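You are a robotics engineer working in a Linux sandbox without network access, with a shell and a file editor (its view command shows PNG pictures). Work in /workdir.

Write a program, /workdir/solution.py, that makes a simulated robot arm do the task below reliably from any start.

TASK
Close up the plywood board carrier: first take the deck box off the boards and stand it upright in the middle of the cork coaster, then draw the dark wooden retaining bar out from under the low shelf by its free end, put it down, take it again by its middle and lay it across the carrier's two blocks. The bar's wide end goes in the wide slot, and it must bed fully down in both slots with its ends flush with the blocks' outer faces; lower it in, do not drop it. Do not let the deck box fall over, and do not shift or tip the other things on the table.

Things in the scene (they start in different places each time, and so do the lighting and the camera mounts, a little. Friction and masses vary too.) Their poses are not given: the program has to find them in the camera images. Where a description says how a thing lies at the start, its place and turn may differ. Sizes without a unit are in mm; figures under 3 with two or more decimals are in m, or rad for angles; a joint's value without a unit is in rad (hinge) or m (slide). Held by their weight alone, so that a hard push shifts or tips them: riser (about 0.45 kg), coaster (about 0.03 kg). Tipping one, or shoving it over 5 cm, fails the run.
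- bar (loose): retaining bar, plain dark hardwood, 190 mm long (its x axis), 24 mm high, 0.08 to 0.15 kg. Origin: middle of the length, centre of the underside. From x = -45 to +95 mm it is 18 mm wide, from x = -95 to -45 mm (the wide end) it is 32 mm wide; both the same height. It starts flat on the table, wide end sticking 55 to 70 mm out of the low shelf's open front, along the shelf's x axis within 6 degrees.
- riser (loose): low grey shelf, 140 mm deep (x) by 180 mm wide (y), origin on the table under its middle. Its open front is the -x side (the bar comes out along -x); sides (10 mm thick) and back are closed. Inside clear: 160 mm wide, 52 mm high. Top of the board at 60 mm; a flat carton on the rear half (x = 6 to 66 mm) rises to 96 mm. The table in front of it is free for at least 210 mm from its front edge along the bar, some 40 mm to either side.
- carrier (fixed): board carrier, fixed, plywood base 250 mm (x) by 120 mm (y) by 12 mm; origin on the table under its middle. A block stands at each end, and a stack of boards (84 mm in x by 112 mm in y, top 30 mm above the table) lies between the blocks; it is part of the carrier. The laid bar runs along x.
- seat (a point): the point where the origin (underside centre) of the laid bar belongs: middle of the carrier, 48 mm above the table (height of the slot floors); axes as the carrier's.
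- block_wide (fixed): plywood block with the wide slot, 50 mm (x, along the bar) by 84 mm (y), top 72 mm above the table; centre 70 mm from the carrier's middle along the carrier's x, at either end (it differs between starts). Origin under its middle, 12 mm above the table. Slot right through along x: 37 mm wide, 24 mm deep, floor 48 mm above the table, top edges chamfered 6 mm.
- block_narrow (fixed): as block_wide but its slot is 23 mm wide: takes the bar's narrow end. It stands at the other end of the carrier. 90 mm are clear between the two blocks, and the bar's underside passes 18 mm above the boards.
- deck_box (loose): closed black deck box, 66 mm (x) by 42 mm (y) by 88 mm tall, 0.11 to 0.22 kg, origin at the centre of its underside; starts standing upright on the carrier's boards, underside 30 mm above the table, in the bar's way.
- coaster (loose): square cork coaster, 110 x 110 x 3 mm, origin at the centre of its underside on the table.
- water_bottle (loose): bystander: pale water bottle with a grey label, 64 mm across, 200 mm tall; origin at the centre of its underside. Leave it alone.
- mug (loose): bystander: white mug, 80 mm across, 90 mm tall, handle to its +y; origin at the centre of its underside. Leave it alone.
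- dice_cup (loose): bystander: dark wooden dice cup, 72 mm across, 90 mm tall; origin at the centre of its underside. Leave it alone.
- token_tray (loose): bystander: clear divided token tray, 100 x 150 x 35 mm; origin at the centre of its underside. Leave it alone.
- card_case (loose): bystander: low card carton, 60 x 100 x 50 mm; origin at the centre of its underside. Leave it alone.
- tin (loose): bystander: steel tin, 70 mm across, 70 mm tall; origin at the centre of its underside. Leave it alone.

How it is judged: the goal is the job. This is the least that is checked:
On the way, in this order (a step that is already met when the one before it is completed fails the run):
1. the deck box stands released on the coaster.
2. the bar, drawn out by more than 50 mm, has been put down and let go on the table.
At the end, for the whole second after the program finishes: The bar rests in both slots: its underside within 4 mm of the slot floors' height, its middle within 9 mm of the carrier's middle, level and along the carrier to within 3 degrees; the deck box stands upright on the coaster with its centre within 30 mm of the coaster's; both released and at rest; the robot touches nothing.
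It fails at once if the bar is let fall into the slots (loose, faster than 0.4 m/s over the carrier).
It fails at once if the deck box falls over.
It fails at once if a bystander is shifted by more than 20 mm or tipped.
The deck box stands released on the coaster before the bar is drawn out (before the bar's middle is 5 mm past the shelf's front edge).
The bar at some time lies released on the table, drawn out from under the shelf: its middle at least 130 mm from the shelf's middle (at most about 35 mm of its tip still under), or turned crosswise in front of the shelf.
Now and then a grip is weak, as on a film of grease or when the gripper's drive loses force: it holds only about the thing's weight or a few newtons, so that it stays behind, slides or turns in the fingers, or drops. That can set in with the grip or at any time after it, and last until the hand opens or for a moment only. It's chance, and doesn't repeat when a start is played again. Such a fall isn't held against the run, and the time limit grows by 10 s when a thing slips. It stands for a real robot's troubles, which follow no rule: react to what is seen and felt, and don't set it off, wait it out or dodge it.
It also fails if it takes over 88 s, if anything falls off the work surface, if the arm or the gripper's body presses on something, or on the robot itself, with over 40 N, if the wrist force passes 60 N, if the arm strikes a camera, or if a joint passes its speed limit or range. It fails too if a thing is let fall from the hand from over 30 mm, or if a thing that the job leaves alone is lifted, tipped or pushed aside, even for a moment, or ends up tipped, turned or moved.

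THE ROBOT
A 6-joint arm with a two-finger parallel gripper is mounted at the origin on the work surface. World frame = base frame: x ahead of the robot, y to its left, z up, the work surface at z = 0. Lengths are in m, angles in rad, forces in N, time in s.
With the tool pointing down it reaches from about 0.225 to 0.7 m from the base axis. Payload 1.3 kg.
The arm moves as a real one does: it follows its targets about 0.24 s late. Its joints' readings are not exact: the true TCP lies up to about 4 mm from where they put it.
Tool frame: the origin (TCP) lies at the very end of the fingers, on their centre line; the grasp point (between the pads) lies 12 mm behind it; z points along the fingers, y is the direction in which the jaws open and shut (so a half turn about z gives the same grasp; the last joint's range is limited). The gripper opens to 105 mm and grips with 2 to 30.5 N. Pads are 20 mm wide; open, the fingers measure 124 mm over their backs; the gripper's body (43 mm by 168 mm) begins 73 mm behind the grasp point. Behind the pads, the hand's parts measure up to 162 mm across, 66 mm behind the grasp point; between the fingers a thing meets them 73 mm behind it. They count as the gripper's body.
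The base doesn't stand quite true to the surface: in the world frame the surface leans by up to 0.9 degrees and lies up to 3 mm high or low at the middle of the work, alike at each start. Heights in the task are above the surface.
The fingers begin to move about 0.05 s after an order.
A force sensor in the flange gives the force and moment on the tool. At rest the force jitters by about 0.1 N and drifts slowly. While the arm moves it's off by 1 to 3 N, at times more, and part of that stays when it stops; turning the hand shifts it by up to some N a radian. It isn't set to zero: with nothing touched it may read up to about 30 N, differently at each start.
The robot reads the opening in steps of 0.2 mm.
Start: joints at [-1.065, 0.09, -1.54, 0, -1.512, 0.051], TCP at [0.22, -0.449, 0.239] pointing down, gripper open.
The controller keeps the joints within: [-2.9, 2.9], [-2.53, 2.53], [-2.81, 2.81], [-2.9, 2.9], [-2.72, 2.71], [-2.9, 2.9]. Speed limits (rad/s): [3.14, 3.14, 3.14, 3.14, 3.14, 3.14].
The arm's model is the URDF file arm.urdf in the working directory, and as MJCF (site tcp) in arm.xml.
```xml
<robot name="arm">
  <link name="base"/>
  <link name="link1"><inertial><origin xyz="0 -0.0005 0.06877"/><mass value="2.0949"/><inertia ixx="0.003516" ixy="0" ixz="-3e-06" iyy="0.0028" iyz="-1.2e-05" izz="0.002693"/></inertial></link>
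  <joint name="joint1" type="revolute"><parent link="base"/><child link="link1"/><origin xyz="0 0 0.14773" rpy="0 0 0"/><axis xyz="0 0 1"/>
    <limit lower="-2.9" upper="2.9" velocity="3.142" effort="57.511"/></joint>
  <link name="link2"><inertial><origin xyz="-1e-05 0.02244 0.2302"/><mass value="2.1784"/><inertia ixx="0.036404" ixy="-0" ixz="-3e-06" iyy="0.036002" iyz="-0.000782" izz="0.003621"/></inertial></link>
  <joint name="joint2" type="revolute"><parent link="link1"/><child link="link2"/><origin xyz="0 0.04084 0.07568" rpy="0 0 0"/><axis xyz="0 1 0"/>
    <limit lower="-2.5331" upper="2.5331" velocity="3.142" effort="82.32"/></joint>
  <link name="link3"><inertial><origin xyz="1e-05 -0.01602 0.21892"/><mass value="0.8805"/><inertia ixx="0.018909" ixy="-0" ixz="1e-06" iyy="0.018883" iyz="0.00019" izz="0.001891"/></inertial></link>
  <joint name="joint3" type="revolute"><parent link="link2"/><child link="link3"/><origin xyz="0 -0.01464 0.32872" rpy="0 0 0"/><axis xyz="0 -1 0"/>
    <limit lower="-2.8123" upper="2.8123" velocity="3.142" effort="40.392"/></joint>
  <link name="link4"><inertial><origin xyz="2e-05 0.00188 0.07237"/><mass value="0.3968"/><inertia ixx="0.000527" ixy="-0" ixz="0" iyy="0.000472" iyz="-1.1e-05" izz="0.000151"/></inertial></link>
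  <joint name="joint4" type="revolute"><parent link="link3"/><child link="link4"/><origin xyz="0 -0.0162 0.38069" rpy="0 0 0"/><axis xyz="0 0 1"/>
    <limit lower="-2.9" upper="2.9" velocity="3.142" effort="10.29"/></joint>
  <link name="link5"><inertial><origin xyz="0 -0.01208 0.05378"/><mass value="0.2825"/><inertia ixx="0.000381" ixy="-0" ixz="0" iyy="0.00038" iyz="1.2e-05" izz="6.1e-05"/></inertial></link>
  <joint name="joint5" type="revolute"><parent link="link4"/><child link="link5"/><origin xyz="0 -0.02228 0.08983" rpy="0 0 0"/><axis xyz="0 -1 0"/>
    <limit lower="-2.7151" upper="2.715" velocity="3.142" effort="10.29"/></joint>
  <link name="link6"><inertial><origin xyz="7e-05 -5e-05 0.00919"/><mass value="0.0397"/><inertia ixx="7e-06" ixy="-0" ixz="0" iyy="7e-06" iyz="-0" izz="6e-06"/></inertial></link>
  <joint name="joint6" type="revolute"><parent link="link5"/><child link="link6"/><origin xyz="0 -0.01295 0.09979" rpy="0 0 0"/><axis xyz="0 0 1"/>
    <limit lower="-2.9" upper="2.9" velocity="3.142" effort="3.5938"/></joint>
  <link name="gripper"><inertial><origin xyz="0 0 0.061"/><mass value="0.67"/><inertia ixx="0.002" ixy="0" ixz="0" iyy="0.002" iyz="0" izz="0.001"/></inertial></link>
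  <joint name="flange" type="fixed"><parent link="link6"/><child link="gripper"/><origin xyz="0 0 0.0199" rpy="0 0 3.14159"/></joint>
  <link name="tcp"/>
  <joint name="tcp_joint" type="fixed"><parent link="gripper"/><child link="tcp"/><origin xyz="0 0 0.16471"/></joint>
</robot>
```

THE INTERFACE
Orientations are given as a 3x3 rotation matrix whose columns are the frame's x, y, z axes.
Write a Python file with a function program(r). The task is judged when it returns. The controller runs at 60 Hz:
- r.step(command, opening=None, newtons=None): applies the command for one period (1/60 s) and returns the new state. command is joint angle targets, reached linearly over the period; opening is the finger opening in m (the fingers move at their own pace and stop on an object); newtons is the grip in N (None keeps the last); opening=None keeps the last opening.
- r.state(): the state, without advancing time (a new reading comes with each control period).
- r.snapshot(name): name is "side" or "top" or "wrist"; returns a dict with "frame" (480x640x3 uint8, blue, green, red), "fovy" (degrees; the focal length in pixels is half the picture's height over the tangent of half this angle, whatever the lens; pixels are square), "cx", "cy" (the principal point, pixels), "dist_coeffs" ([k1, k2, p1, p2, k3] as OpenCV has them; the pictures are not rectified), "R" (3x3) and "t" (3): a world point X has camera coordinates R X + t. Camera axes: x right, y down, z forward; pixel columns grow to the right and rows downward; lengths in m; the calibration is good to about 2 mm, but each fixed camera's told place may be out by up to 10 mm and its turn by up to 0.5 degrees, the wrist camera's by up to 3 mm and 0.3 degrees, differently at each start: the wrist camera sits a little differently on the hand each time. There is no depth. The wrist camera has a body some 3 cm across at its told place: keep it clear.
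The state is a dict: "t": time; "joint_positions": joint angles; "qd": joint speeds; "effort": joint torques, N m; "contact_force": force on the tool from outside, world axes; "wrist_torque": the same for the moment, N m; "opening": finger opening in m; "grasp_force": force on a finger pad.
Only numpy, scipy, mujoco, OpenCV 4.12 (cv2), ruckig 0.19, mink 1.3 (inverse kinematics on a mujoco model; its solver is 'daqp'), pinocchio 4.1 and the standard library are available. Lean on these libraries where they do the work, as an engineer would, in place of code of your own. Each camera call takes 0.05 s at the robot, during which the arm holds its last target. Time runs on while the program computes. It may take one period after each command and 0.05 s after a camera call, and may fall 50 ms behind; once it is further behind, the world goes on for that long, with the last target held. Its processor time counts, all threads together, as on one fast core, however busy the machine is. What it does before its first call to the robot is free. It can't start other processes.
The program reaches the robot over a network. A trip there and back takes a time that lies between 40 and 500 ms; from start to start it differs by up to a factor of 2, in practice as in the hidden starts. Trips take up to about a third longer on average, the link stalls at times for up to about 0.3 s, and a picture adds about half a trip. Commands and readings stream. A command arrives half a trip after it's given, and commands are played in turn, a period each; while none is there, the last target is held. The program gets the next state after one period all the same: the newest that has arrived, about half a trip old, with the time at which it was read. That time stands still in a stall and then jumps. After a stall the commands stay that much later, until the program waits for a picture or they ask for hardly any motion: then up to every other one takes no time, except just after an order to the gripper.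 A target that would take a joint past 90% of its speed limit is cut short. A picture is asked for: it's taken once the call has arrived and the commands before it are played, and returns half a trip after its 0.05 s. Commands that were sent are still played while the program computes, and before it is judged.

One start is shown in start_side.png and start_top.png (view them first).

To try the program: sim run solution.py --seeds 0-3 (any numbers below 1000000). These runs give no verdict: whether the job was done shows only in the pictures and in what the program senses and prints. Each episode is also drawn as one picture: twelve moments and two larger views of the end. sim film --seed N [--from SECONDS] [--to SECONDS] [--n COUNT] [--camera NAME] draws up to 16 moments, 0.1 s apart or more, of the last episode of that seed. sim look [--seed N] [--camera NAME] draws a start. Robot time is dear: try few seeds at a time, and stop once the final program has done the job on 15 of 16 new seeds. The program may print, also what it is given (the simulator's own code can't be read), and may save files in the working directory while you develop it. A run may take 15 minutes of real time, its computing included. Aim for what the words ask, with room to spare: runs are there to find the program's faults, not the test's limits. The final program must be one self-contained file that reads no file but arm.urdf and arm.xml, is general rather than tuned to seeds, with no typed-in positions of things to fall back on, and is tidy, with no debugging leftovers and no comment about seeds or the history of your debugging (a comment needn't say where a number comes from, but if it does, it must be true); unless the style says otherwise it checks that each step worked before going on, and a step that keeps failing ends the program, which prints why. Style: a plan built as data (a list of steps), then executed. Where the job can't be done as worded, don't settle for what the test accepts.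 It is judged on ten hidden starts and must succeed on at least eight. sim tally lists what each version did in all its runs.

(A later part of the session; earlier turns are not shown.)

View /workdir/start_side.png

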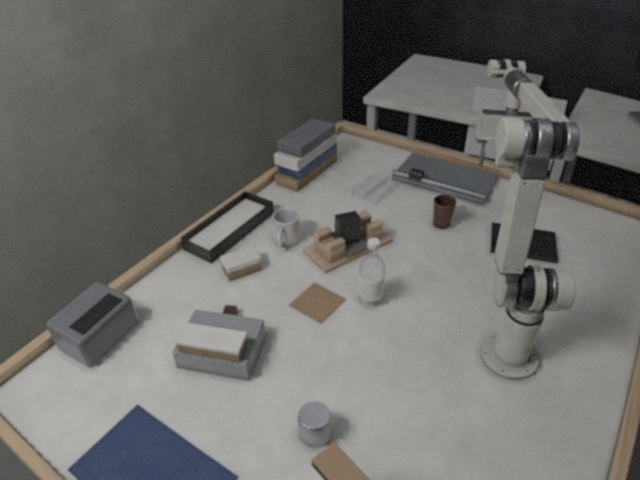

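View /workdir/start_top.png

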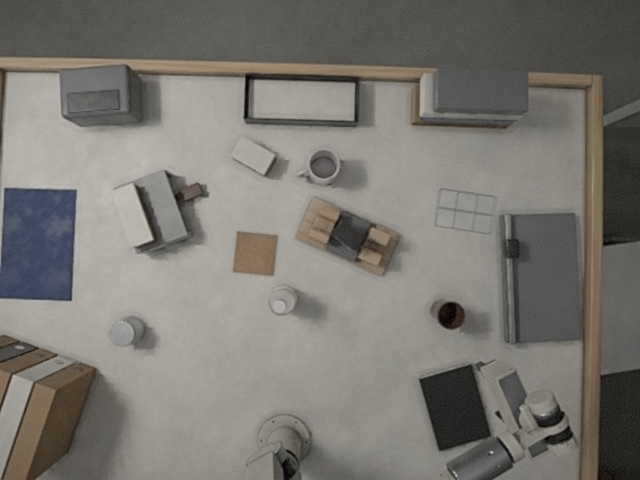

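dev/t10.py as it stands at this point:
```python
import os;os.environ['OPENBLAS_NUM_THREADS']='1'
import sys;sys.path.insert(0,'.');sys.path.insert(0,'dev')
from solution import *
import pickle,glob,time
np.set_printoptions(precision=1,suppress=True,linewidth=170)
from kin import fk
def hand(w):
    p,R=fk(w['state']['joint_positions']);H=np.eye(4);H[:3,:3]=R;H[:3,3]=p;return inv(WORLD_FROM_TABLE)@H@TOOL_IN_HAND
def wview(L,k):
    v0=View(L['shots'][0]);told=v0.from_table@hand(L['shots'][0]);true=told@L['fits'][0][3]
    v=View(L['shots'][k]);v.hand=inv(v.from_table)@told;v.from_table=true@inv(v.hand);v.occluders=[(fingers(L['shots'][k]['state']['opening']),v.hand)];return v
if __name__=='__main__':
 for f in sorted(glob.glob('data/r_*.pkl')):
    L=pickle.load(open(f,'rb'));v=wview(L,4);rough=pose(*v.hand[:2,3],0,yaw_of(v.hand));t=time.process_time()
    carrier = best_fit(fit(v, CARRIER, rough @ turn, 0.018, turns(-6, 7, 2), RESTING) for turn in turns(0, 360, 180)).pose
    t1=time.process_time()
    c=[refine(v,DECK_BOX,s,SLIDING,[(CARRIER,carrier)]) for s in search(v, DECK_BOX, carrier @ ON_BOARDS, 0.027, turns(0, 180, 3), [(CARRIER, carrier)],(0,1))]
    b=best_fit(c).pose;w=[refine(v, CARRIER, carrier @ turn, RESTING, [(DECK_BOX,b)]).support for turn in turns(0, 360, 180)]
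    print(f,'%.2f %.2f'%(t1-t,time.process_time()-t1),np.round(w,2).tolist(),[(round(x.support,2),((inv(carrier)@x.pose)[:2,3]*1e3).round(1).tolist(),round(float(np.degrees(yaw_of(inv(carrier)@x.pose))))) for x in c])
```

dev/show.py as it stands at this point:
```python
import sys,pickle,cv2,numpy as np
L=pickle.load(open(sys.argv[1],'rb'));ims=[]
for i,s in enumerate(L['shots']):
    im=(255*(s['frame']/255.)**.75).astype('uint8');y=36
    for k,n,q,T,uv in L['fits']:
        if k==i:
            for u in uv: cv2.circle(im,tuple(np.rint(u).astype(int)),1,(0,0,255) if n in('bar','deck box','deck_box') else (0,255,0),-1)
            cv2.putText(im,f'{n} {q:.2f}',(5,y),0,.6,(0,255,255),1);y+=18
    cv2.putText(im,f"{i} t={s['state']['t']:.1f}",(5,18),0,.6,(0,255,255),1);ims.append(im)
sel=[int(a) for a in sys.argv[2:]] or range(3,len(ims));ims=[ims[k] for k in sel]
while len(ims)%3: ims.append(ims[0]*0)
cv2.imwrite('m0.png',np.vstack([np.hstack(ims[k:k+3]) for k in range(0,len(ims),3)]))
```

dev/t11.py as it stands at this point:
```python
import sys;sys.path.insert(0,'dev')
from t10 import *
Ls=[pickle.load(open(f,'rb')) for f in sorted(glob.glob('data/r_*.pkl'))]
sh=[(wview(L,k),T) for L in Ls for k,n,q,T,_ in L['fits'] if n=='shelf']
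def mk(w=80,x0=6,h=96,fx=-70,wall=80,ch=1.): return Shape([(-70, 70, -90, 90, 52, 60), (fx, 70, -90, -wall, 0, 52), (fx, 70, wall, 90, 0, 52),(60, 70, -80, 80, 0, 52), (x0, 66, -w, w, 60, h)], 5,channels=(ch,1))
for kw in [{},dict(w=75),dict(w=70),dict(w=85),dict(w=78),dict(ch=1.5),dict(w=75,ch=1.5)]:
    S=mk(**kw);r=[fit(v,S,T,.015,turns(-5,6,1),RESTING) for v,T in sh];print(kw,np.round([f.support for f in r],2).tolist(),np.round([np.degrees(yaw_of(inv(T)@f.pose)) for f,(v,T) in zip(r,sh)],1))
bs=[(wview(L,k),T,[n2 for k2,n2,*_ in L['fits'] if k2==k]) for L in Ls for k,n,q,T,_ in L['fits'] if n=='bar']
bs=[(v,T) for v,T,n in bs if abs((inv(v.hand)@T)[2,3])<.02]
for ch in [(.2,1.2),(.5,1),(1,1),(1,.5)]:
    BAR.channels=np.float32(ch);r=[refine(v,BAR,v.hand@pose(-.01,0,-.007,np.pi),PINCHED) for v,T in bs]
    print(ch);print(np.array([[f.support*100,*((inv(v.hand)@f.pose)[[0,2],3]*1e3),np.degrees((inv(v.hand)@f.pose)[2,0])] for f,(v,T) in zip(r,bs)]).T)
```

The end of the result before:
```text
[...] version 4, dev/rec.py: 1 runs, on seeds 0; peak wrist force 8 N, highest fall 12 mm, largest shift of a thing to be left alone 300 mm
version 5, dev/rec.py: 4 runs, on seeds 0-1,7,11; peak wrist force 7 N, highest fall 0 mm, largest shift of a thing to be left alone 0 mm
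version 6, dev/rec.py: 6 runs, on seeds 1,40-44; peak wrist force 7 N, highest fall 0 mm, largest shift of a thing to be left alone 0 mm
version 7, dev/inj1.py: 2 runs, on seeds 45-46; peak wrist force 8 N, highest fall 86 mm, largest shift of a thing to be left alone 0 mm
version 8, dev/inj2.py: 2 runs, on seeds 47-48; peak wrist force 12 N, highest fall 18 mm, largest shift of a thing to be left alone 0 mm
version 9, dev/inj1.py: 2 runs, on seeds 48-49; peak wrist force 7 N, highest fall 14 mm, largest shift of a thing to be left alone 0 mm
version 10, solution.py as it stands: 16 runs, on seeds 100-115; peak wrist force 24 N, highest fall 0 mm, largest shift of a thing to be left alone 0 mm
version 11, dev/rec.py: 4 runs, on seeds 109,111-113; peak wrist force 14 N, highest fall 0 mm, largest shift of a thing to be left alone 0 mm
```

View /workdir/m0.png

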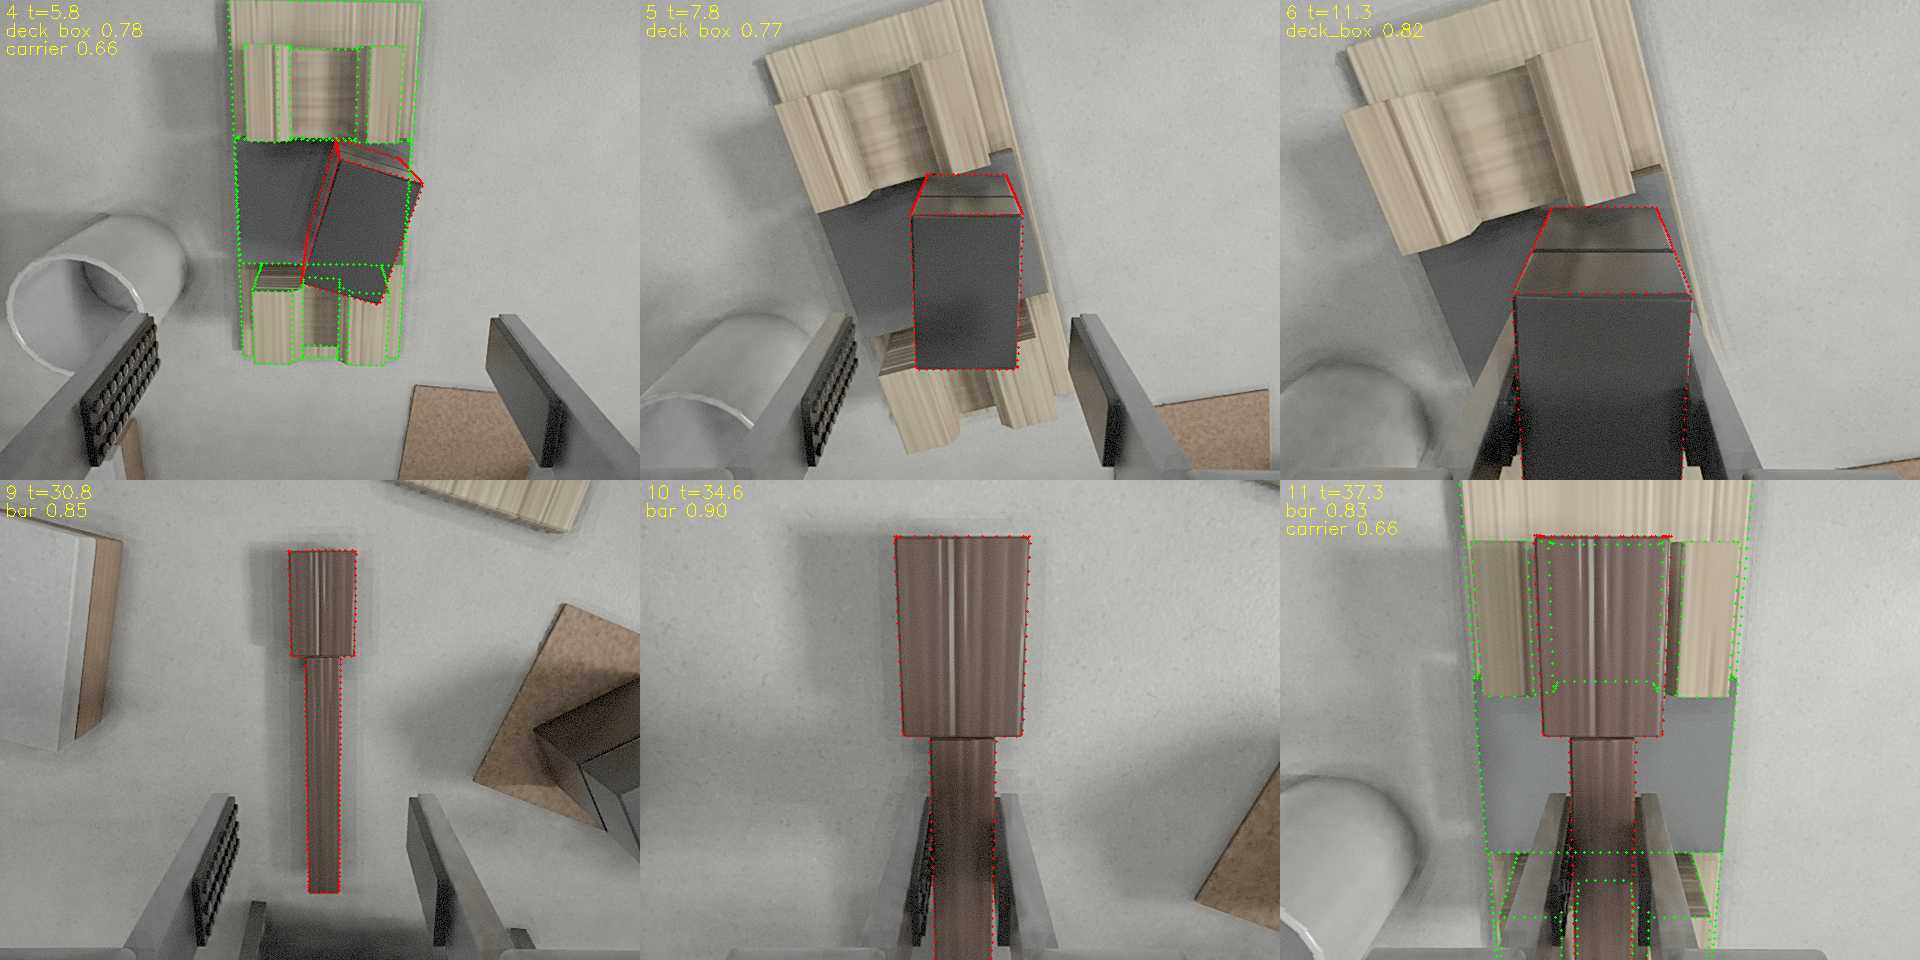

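```bash
cd /workdir && grep -A22 'seed 113' data/v2.txt | head -30; cat > dev/t14.py <<'E'
import sys;sys.path.insert(0,'dev')
from t10 import *
import copy
def sub(shape,m):
    s=copy.copy(shape);s.points=shape.points[m];s.tangents=shape.tangents[m];return s
F=Shape([(-125, 125, -60, 60, 0, 12), (-42, 42, -56, 56, 12, 30)]+ slotted_block(-70, 37) + slotted_block(70, 23),1.4)
P=F.points*1e3
slot=(P[:,2]>47)&(abs(P[:,1])<25)
cross=sub(F,slot&(F.tangents[:,0]<.5)&(abs(P[:,1])>11))
along=sub(F,slot&(F.tangents[:,0]>.5))
def score(v,s,T,o):
    c,_=v.edges(s,T,1,o);return saturate(c.max(1)).mean() if len(c) else np.nan
ims=[]
for f in sorted(glob.glob('data/r_*.pkl')):
    L=pickle.load(open(f,'rb'));C=[x[3] for x in L['fits'] if x[1]=='carrier'][0]
    row=[]
    for k in (4,5,6):
        b=[x[3] for x in L['fits'] if x[0]==k and x[1] in('deck box','deck_box')]
        if not b: continue
        v=wview(L,k);o=[(DECK_BOX,b[0])]
        w=[refine(v,CARRIER,C@t,RESTING,o) for t in turns(0,360,180)]
        T=w[0].pose
        row+=[w[0].support-w[1].support]+[score(v,s,T,o)-score(v,s,T@pose(yaw=np.pi),o) for s in(cross,along)]+[np.nan]
        if k==4:
            fr=L['shots'][k]['frame'];g=np.stack(np.meshgrid(np.arange(-50,50,.6),np.arange(-110,110,.6)),-1)*1e-3
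            pts=apply(T,np.dstack([g[...,1],g[...,0],np.full(g.shape[:2],.066)]))
            ims.append(sample(fr,v.project(pts)))
    print(f[7:18],np.array(row)*100)
while len(ims)%11: ims.append(ims[0]*0)
cv2.imwrite('m0.png',np.vstack([np.hstack(ims[k:k+11]) for k in range(0,len(ims),11)]))
E
python dev/t14.py
```

View /workdir/m0.png

```text
seed 113: ran (60.94 s, 6.57 s of it while the program computed)
  peaks (forces smoothed over 0.04 s; joint_speed as a share of its limit): {'wrist_N': 18.69, 'joint_speed': 0.69}
  printed:
      0.5 s  survey: done
      4.5 s  measure coaster: done
      6.3 s  measure carrier: done
     10.7 s  take deck box: done
     11.8 s  try grip: done
     16.5 s  stand deck box: done
     18.0 s  check deck box: done
     19.8 s  measure shelf and bar: done
     23.9 s  take bar end: done
     29.3 s  draw bar: done
     31.4 s  check bar is out: done
     34.1 s  take bar middle: done
     35.3 s  try grip: the grip went slack
     38.6 s  find bar: done
     42.1 s  take bar middle: done
     43.3 s  try grip: done
     48.4 s  lay bar: done
     50.4 s  check bar is laid: the bar lies +2.8 mm along, +2.7 across, +14.0 over its seat
     52.2 s  find bar: the bar is not seen where it should be (edge support 0.41)
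     54.1 s  find bar: the bar is not seen where it should be (edge support 0.40)
--
seed 113 drawn, picture: /workdir/pics/film_49_113.png
seed 114 drawn, picture: /workdir/pics/film_49_114.png
seed 115 drawn, picture: /workdir/pics/film_49_115.png
8 run
24694_10259 [ 8.8 27.8 28.3  nan  9.2 33.1 27.1  nan  0.   nan  nan  nan]
Traceback (most recent call last):
  File "/workdir/dev/t14.py", line 15, in <module>
    L=pickle.load(open(f,'rb'));C=[x[3] for x in L['fits'] if x[1]=='carrier'][0]
                                  ~~~~~~~~~~~~~~~~~~~~~~~~~~~~~~~~~~~~~~~~~~~~^^^
IndexError: list index out of range
```

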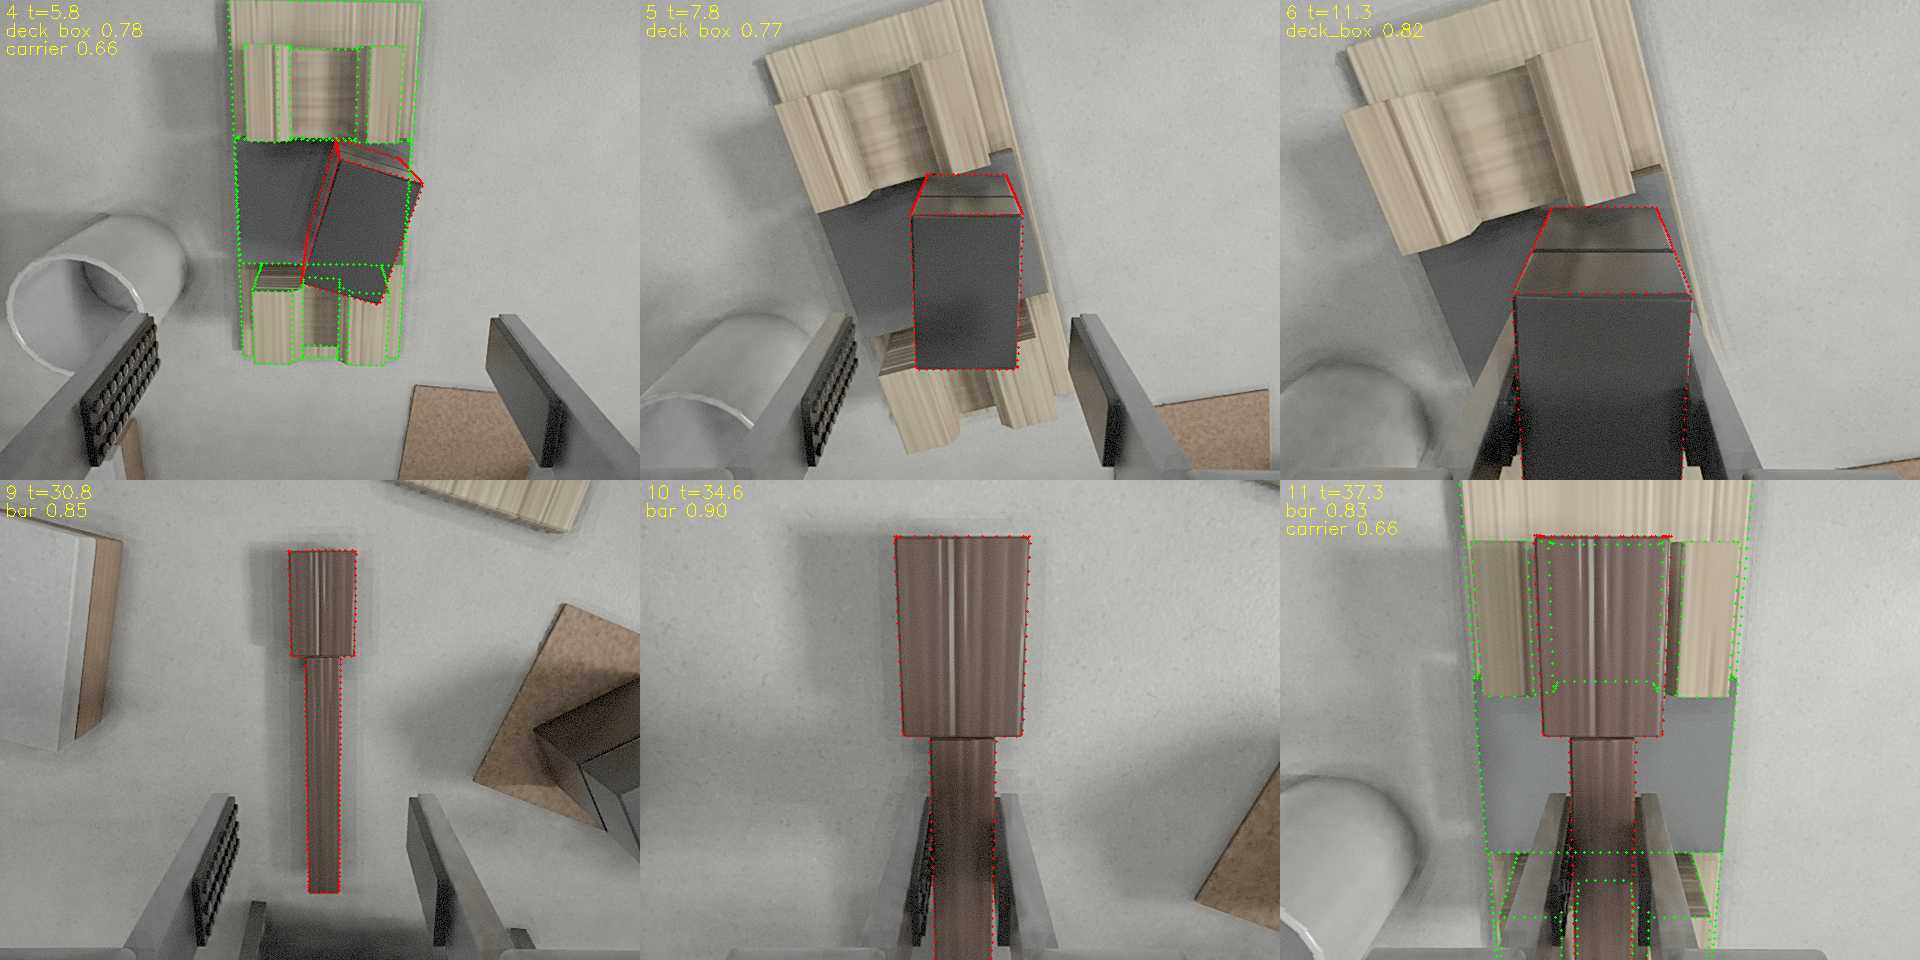

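```bash
cd /workdir && mkdir -p data/old && mv data/r_24855_12126.pkl data/old/ && python dev/t14.py
```

View /workdir/m0.png

```text
24694_10259 [ 8.8 27.8 28.3  nan  9.2 33.1 27.1  nan  0.   nan  nan  nan]
24874_12124 [ 9.6 27.4 25.3  nan 10.  33.6 27.8  nan  6.4 20.1 17.2  nan]
24877_12125 [10.7 15.8 25.5  nan 13.9 39.3 27.4  nan 11.3 42.4 40.7  nan]
24877_12128 [11.4 33.4 32.2  nan 14.9 40.5 28.9  nan 15.  46.9 29.5  nan]
24967_16808 [11.3 16.2 25.6  nan 12.6 49.5 33.3  nan  8.4 46.2 33.6  nan]
24968_16803 [ 8.  21.3 32.9  nan 12.7 31.2 27.2  nan  5.9 35.4 17.3  nan]
24969_16804 [ 8.1 28.7 24.6  nan  8.  37.8 18.4  nan  6.5 55.6 32.2  nan]
24989_16805 [ 7.8 19.4 15.   nan 11.4 26.7 14.9  nan  7.3 30.4 20.5  nan]
24996_19163 [ 7.7 24.3 31.8  nan 10.6 49.1 27.7  nan 10.6 43.8 36.3  nan]
24996_19236 [11.3 29.3 24.1  nan 15.4 37.  18.2  nan  2.8 36.1 20.9  nan]
25413_24546 [ 7.4 30.8 21.1  nan  9.7 41.2 21.5  nan 10.1 34.5 37.   nan]
25421_24547 [ 6.4 33.5 24.7  nan 11.7 42.9 27.7  nan 18.5 51.1 42.4  nan]
25468_27258 [13.8 27.2 34.4  nan  8.9 30.4 35.4  nan 14.5 42.4 43.   nan]
25485_27259 [ 9.6 22.3 33.8  nan 10.1 27.6 29.5  nan 10.1 34.6 45.   nan]
25610_30484 [10.2 24.1 33.9  nan 14.6 35.7 41.7  nan 13.2 43.5 42.6  nan]
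25611_30485 [10.3 28.9 28.   nan 12.1 34.  44.5  nan 15.1 26.6 45.1  nan]
26370_24213 [ 0.9 22.8 24.5  nan  6.  30.1 29.8  nan  2.4 25.2 33.2  nan]
26371_24212 [10.5 24.7 29.   nan  9.5 24.5 26.7  nan  9.5 30.6 27.1  nan]
26378_24209 [ 7.9 25.3 36.6  nan  6.9 25.3 28.1  nan  5.1 25.  28.1  nan]
26378_24211 [ 8.1 25.1 17.3  nan  7.  27.6 18.9  nan  7.6 21.6 24.4  nan]
```

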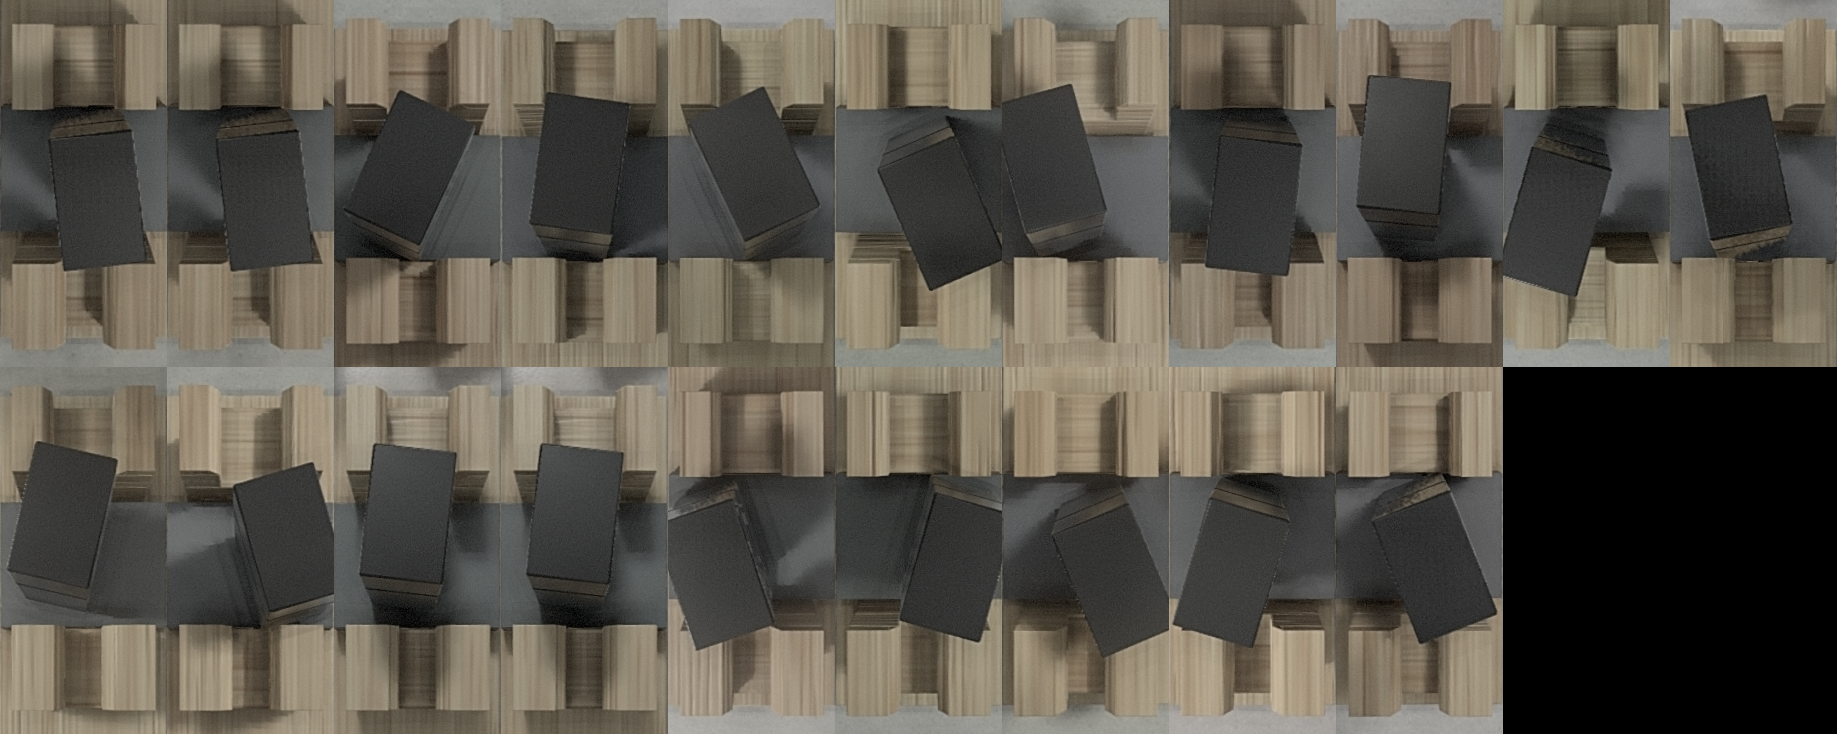

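```bash
cd /workdir && cat > dev/t15.py <<'E'
import sys;sys.path.insert(0,'dev')
from t10 import *
import copy
def sub(shape,m):
    s=copy.copy(shape);s.points=shape.points[m];s.tangents=shape.tangents[m];return s
F=Shape([(-125, 125, -60, 60, 0, 12), (-42, 42, -56, 56, 12, 30)]+ slotted_block(-70, 37) + slotted_block(70, 23),1.4)
P=F.points*1e3
S=sub(F,(P[:,2]>47)&(abs(P[:,1])<25)&(abs(P[:,1])>11))
cross=sub(S,S.tangents[:,0]<.5)
def score(v,s,T,o):
    c,_=v.edges(s,T,1,o);return saturate(c.max(1)).mean() if len(c) else np.nan
for f in sorted(glob.glob('data/r_*.pkl')):
    L=pickle.load(open(f,'rb'));C=[x[3] for x in L['fits'] if x[1]=='carrier'][0]
    row=[]
    for k in (4,5):
        b=[x[3] for x in L['fits'] if x[0]==k and x[1] in('deck box','deck_box')]
        v=wview(L,k);o=[(DECK_BOX,b[0])]
        w=[refine(v,CARRIER,C@t,RESTING,o) for t in turns(0,360,180)]
        for s in (S,cross):
            row+=[score(v,s,T,o)-score(v,s,T@pose(yaw=np.pi),o) for T in (w[0].pose,w[1].pose@pose(yaw=np.pi))]+[score(v,s,w[0].pose,o)-score(v,s,w[1].pose,o)]
        row+=[norm((w[0].pose-w[1].pose)[:3,3])*10,np.nan]
    print(f[7:18],np.array(row)*100)
E
python dev/t15.py
cat > dev/t16.py <<'E'
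import sys;sys.path.insert(0,'dev')
from t10 import *
for f in sorted(glob.glob('data/r_*.pkl')):
    L=pickle.load(open(f,'rb'));last=None
    for k,n,q,T,_ in L['fits']:
        if n=='deck box': last=T
        if n=='deck_box':
            v=wview(L,k);g=min(BOX_GRASPS,key=lambda g:abs(wrap(yaw_of(last@g.hand)-yaw_of(v.hand))))
            before=inv(pose(*hand_pose(last@g.hand)))@last;exp=v.hand@before
            slide = 0 if abs(before[0, 0]) > 0.7 else 1
            fr=PINCHED[[1, 0, 2, 4, 3, 5]] if slide else PINCHED
            mv=lambda F:(round(F.support,2),round(1e3*norm(apply(F.pose,DECK_BOX.points)-apply(exp,DECK_BOX.points),axis=1).max(),1))
            st=fr*(1,1,1,.1,.1,1)
            print(f[7:18],k,mv(refine(v,DECK_BOX,exp,fr)),mv(refine(v,DECK_BOX,exp,st)),'slide',mv(fit(v,DECK_BOX,exp,.03,[np.eye(4)],st,axes=(slide,2))),'stay',mv(refine(v,DECK_BOX,exp@pose(z=-.014),st)),'F',round(L['shots'][k]['state']['grasp_force']))
E
python dev/t16.py; python dev/show.py data/r_26378_24211.pkl 6 9 12
```

View /workdir/m0.png

```text
24694_10259 [28.2 28.2 28.1 27.8 27.6 27.7  0.1  nan 28.8 29.9 29.  33.1 32.9 33.2  0.1  nan]
24874_12124 [25.8 26.  25.8 27.4 27.3 27.4  0.1  nan 29.4 30.7 29.7 33.6 33.4 33.5  0.1  nan]
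24877_12125 [22.8 23.4 23.2 15.8 17.6 17.   0.1  nan 30.6 30.4 30.6 39.3 39.  39.   0.   nan]
24877_12128 [32.5 31.5 31.8 33.4 32.7 32.9  0.   nan 32.  31.1 31.8 40.5 39.7 40.2  0.   nan]
24967_16808 [23.1 23.  22.8 16.2 16.2 16.3  0.2  nan 37.8 38.5 38.2 49.5 48.9 48.9  0.2  nan]
24968_16803 [29.4 30.4 30.5 21.3 21.2 21.5  0.2  nan 28.3 28.1 28.3 31.2 30.9 30.9  0.1  nan]
24969_16804 [25.8 25.8 25.7 28.7 28.1 28.7  0.1  nan 24.5 24.9 24.1 37.8 37.8 37.7  0.1  nan]
24989_16805 [16.1 16.  16.  19.4 19.1 19.3  0.2  nan 18.1 17.6 17.5 26.7 26.5 26.7  0.1  nan]
24996_19163 [29.7 29.6 29.5 24.3 23.6 23.9  0.3  nan 33.9 34.9 33.4 49.1 48.4 48.7  0.1  nan]
24996_19236 [25.7 25.4 25.5 29.3 28.9 29.1  0.2  nan 24.  23.1 23.9 37.  36.5 36.5  0.2  nan]
25413_24546 [24.  24.1 24.2 30.8 30.6 30.7  0.1  nan 27.2 27.7 27.7 41.2 40.9 41.3  0.1  nan]
25421_24547 [27.1 26.4 27.  33.5 31.2 33.4  1.4  nan 31.7 29.7 29.8 42.9 42.9 43.2  0.1  nan]
25468_27258 [32.4 32.7 32.7 27.2 27.5 27.6  0.2  nan 33.8 32.7 32.5 30.4 32.4 31.   0.3  nan]
25485_27259 [30.7 28.9 29.1 22.3 23.1 23.4  0.2  nan 28.9 28.7 28.5 27.6 28.8 27.6  0.4  nan]
25610_30484 [31.3 29.3 29.9 24.1 24.8 25.3  0.2  nan 40.  36.7 36.8 35.7 36.3 36.1  0.1  nan]
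25611_30485 [28.4 28.3 28.3 28.9 28.6 28.9  0.1  nan 41.9 33.4 35.5 34.  34.6 35.5  0.4  nan]
26370_24213 [24.  23.5 24.1 22.8 22.3 22.8  0.3  nan 29.9 28.6 29.9 30.1 29.2 30.4  0.4  nan]
26371_24212 [27.7 27.1 27.3 24.7 23.7 24.7  0.3  nan 26.  26.1 26.1 24.5 24.6 24.7  0.1  nan]
26378_24209 [33.3 33.1 32.9 25.3 25.4 25.6  0.3  nan 27.2 27.8 27.3 25.3 25.5 25.3  0.   nan]
26378_24211 [19.5 18.9 19.  25.1 24.3 25.   0.2  nan 21.2 21.6 22.2 27.6 27.3 27.3  0.   nan]
24874_12124 6 (0.74, np.float64(5.4)) (0.77, np.float64(4.6)) slide (0.77, np.float64(4.9)) stay (0.48, np.float64(16.2)) F 20
24877_12125 6 (0.82, np.float64(4.4)) (0.82, np.float64(3.7)) slide (0.82, np.float64(3.7)) stay (0.8, np.float64(4.1)) F 20
24877_12128 6 (0.81, np.float64(2.5)) (0.81, np.float64(2.4)) slide (0.8, np.float64(3.0)) stay (0.56, np.float64(11.7)) F 20
24967_16808 6 (0.73, np.float64(6.2)) (0.74, np.float64(5.8)) slide (0.73, np.float64(6.1)) stay (0.48, np.float64(13.5)) F 20
24968_16803 6 (0.85, np.float64(2.8)) (0.81, np.float64(2.4)) slide (0.81, np.float64(2.7)) stay (0.46, np.float64(11.4)) F 20
24969_16804 6 (0.76, np.float64(3.6)) (0.8, np.float64(2.8)) slide (0.79, np.float64(3.0)) stay (0.46, np.float64(11.6)) F 20
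24989_16805 6 (0.5, np.float64(4.5)) (0.49, np.float64(5.4)) slide (0.84, np.float64(14.8)) stay (0.81, np.float64(14.7)) F 4
24989_16805 9 (0.75, np.float64(3.3)) (0.76, np.float64(3.1)) slide (0.75, np.float64(3.4)) stay (0.45, np.float64(13.6)) F 20
24996_19163 6 (0.86, np.float64(4.2)) (0.74, np.float64(3.1)) slide (0.74, np.float64(3.3)) stay (0.76, np.float64(7.1)) F 20
24996_19236 6 (0.86, np.float64(3.8)) (0.83, np.float64(3.3)) slide (0.86, np.float64(5.9)) stay (0.54, np.float64(9.3)) F 20
25413_24546 6 (0.75, np.float64(6.1)) (0.66, np.float64(4.4)) slide (0.65, np.float64(4.6)) stay (0.53, np.float64(14.1)) F 24
25421_24547 6 (0.73, np.float64(4.0)) (0.7, np.float64(2.9)) slide (0.69, np.float64(3.0)) stay (0.49, np.float64(16.0)) F 24
25468_27258 6 (0.9, np.float64(2.1)) (0.83, np.float64(1.4)) slide (0.83, np.float64(1.5)) stay (0.51, np.float64(6.1)) F 24
25485_27259 6 (0.73, np.float64(2.5)) (0.75, np.float64(2.0)) slide (0.75, np.float64(2.1)) stay (0.37, np.float64(16.5)) F 24
25610_30484 6 (0.77, np.float64(5.1)) (0.83, np.float64(5.3)) slide (0.72, np.float64(3.3)) stay (0.43, np.float64(13.9)) F 24
25610_30484 9 (0.85, np.float64(1.7)) (0.82, np.float64(1.4)) slide (0.82, np.float64(1.4)) stay (0.75, np.float64(4.3)) F 24
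25611_30485 6 (0.73, np.float64(4.6)) (0.72, np.float64(4.4)) slide (0.77, np.float64(7.2)) stay (0.41, np.float64(17.0)) F 24
25611_30485 9 (0.87, np.float64(0.7)) (0.83, np.float64(0.9)) slide (0.83, np.float64(0.9)) stay (0.4, np.float64(12.4)) F 24
26370_24213 6 (0.82, np.float64(2.0)) (0.82, np.float64(2.0)) slide (0.82, np.float64(2.1)) stay (0.37, np.float64(12.9)) F 24
26371_24212 6 (0.67, np.float64(3.3)) (0.65, np.float64(2.6)) slide (0.65, np.float64(2.8)) stay (0.38, np.float64(16.5)) F 24
26378_24209 6 (0.73, np.float64(4.8)) (0.69, np.float64(3.4)) slide (0.7, np.float64(3.5)) stay (0.47, np.float64(13.7)) F 24
26378_24211 6 (0.63, np.float64(6.5)) (0.65, np.float64(2.7)) slide (0.65, np.float64(2.8)) stay (0.46, np.float64(14.4)) F 24
26378_24211 9 (0.64, np.float64(2.9)) (0.72, np.float64(0.9)) slide (0.72, np.float64(0.9)) stay (0.46, np.float64(12.5)) F 24
26378_24211 12 (0.5, np.float64(11.3)) (0.52, np.float64(11.9)) slide (0.78, np.float64(14.9)) stay (0.77, np.float64(14.9)) F 7
26378_24211 15 (0.65, np.float64(2.9)) (0.72, np.float64(0.7)) slide (0.72, np.float64(0.7)) stay (0.46, np.float64(12.1)) F 24
```

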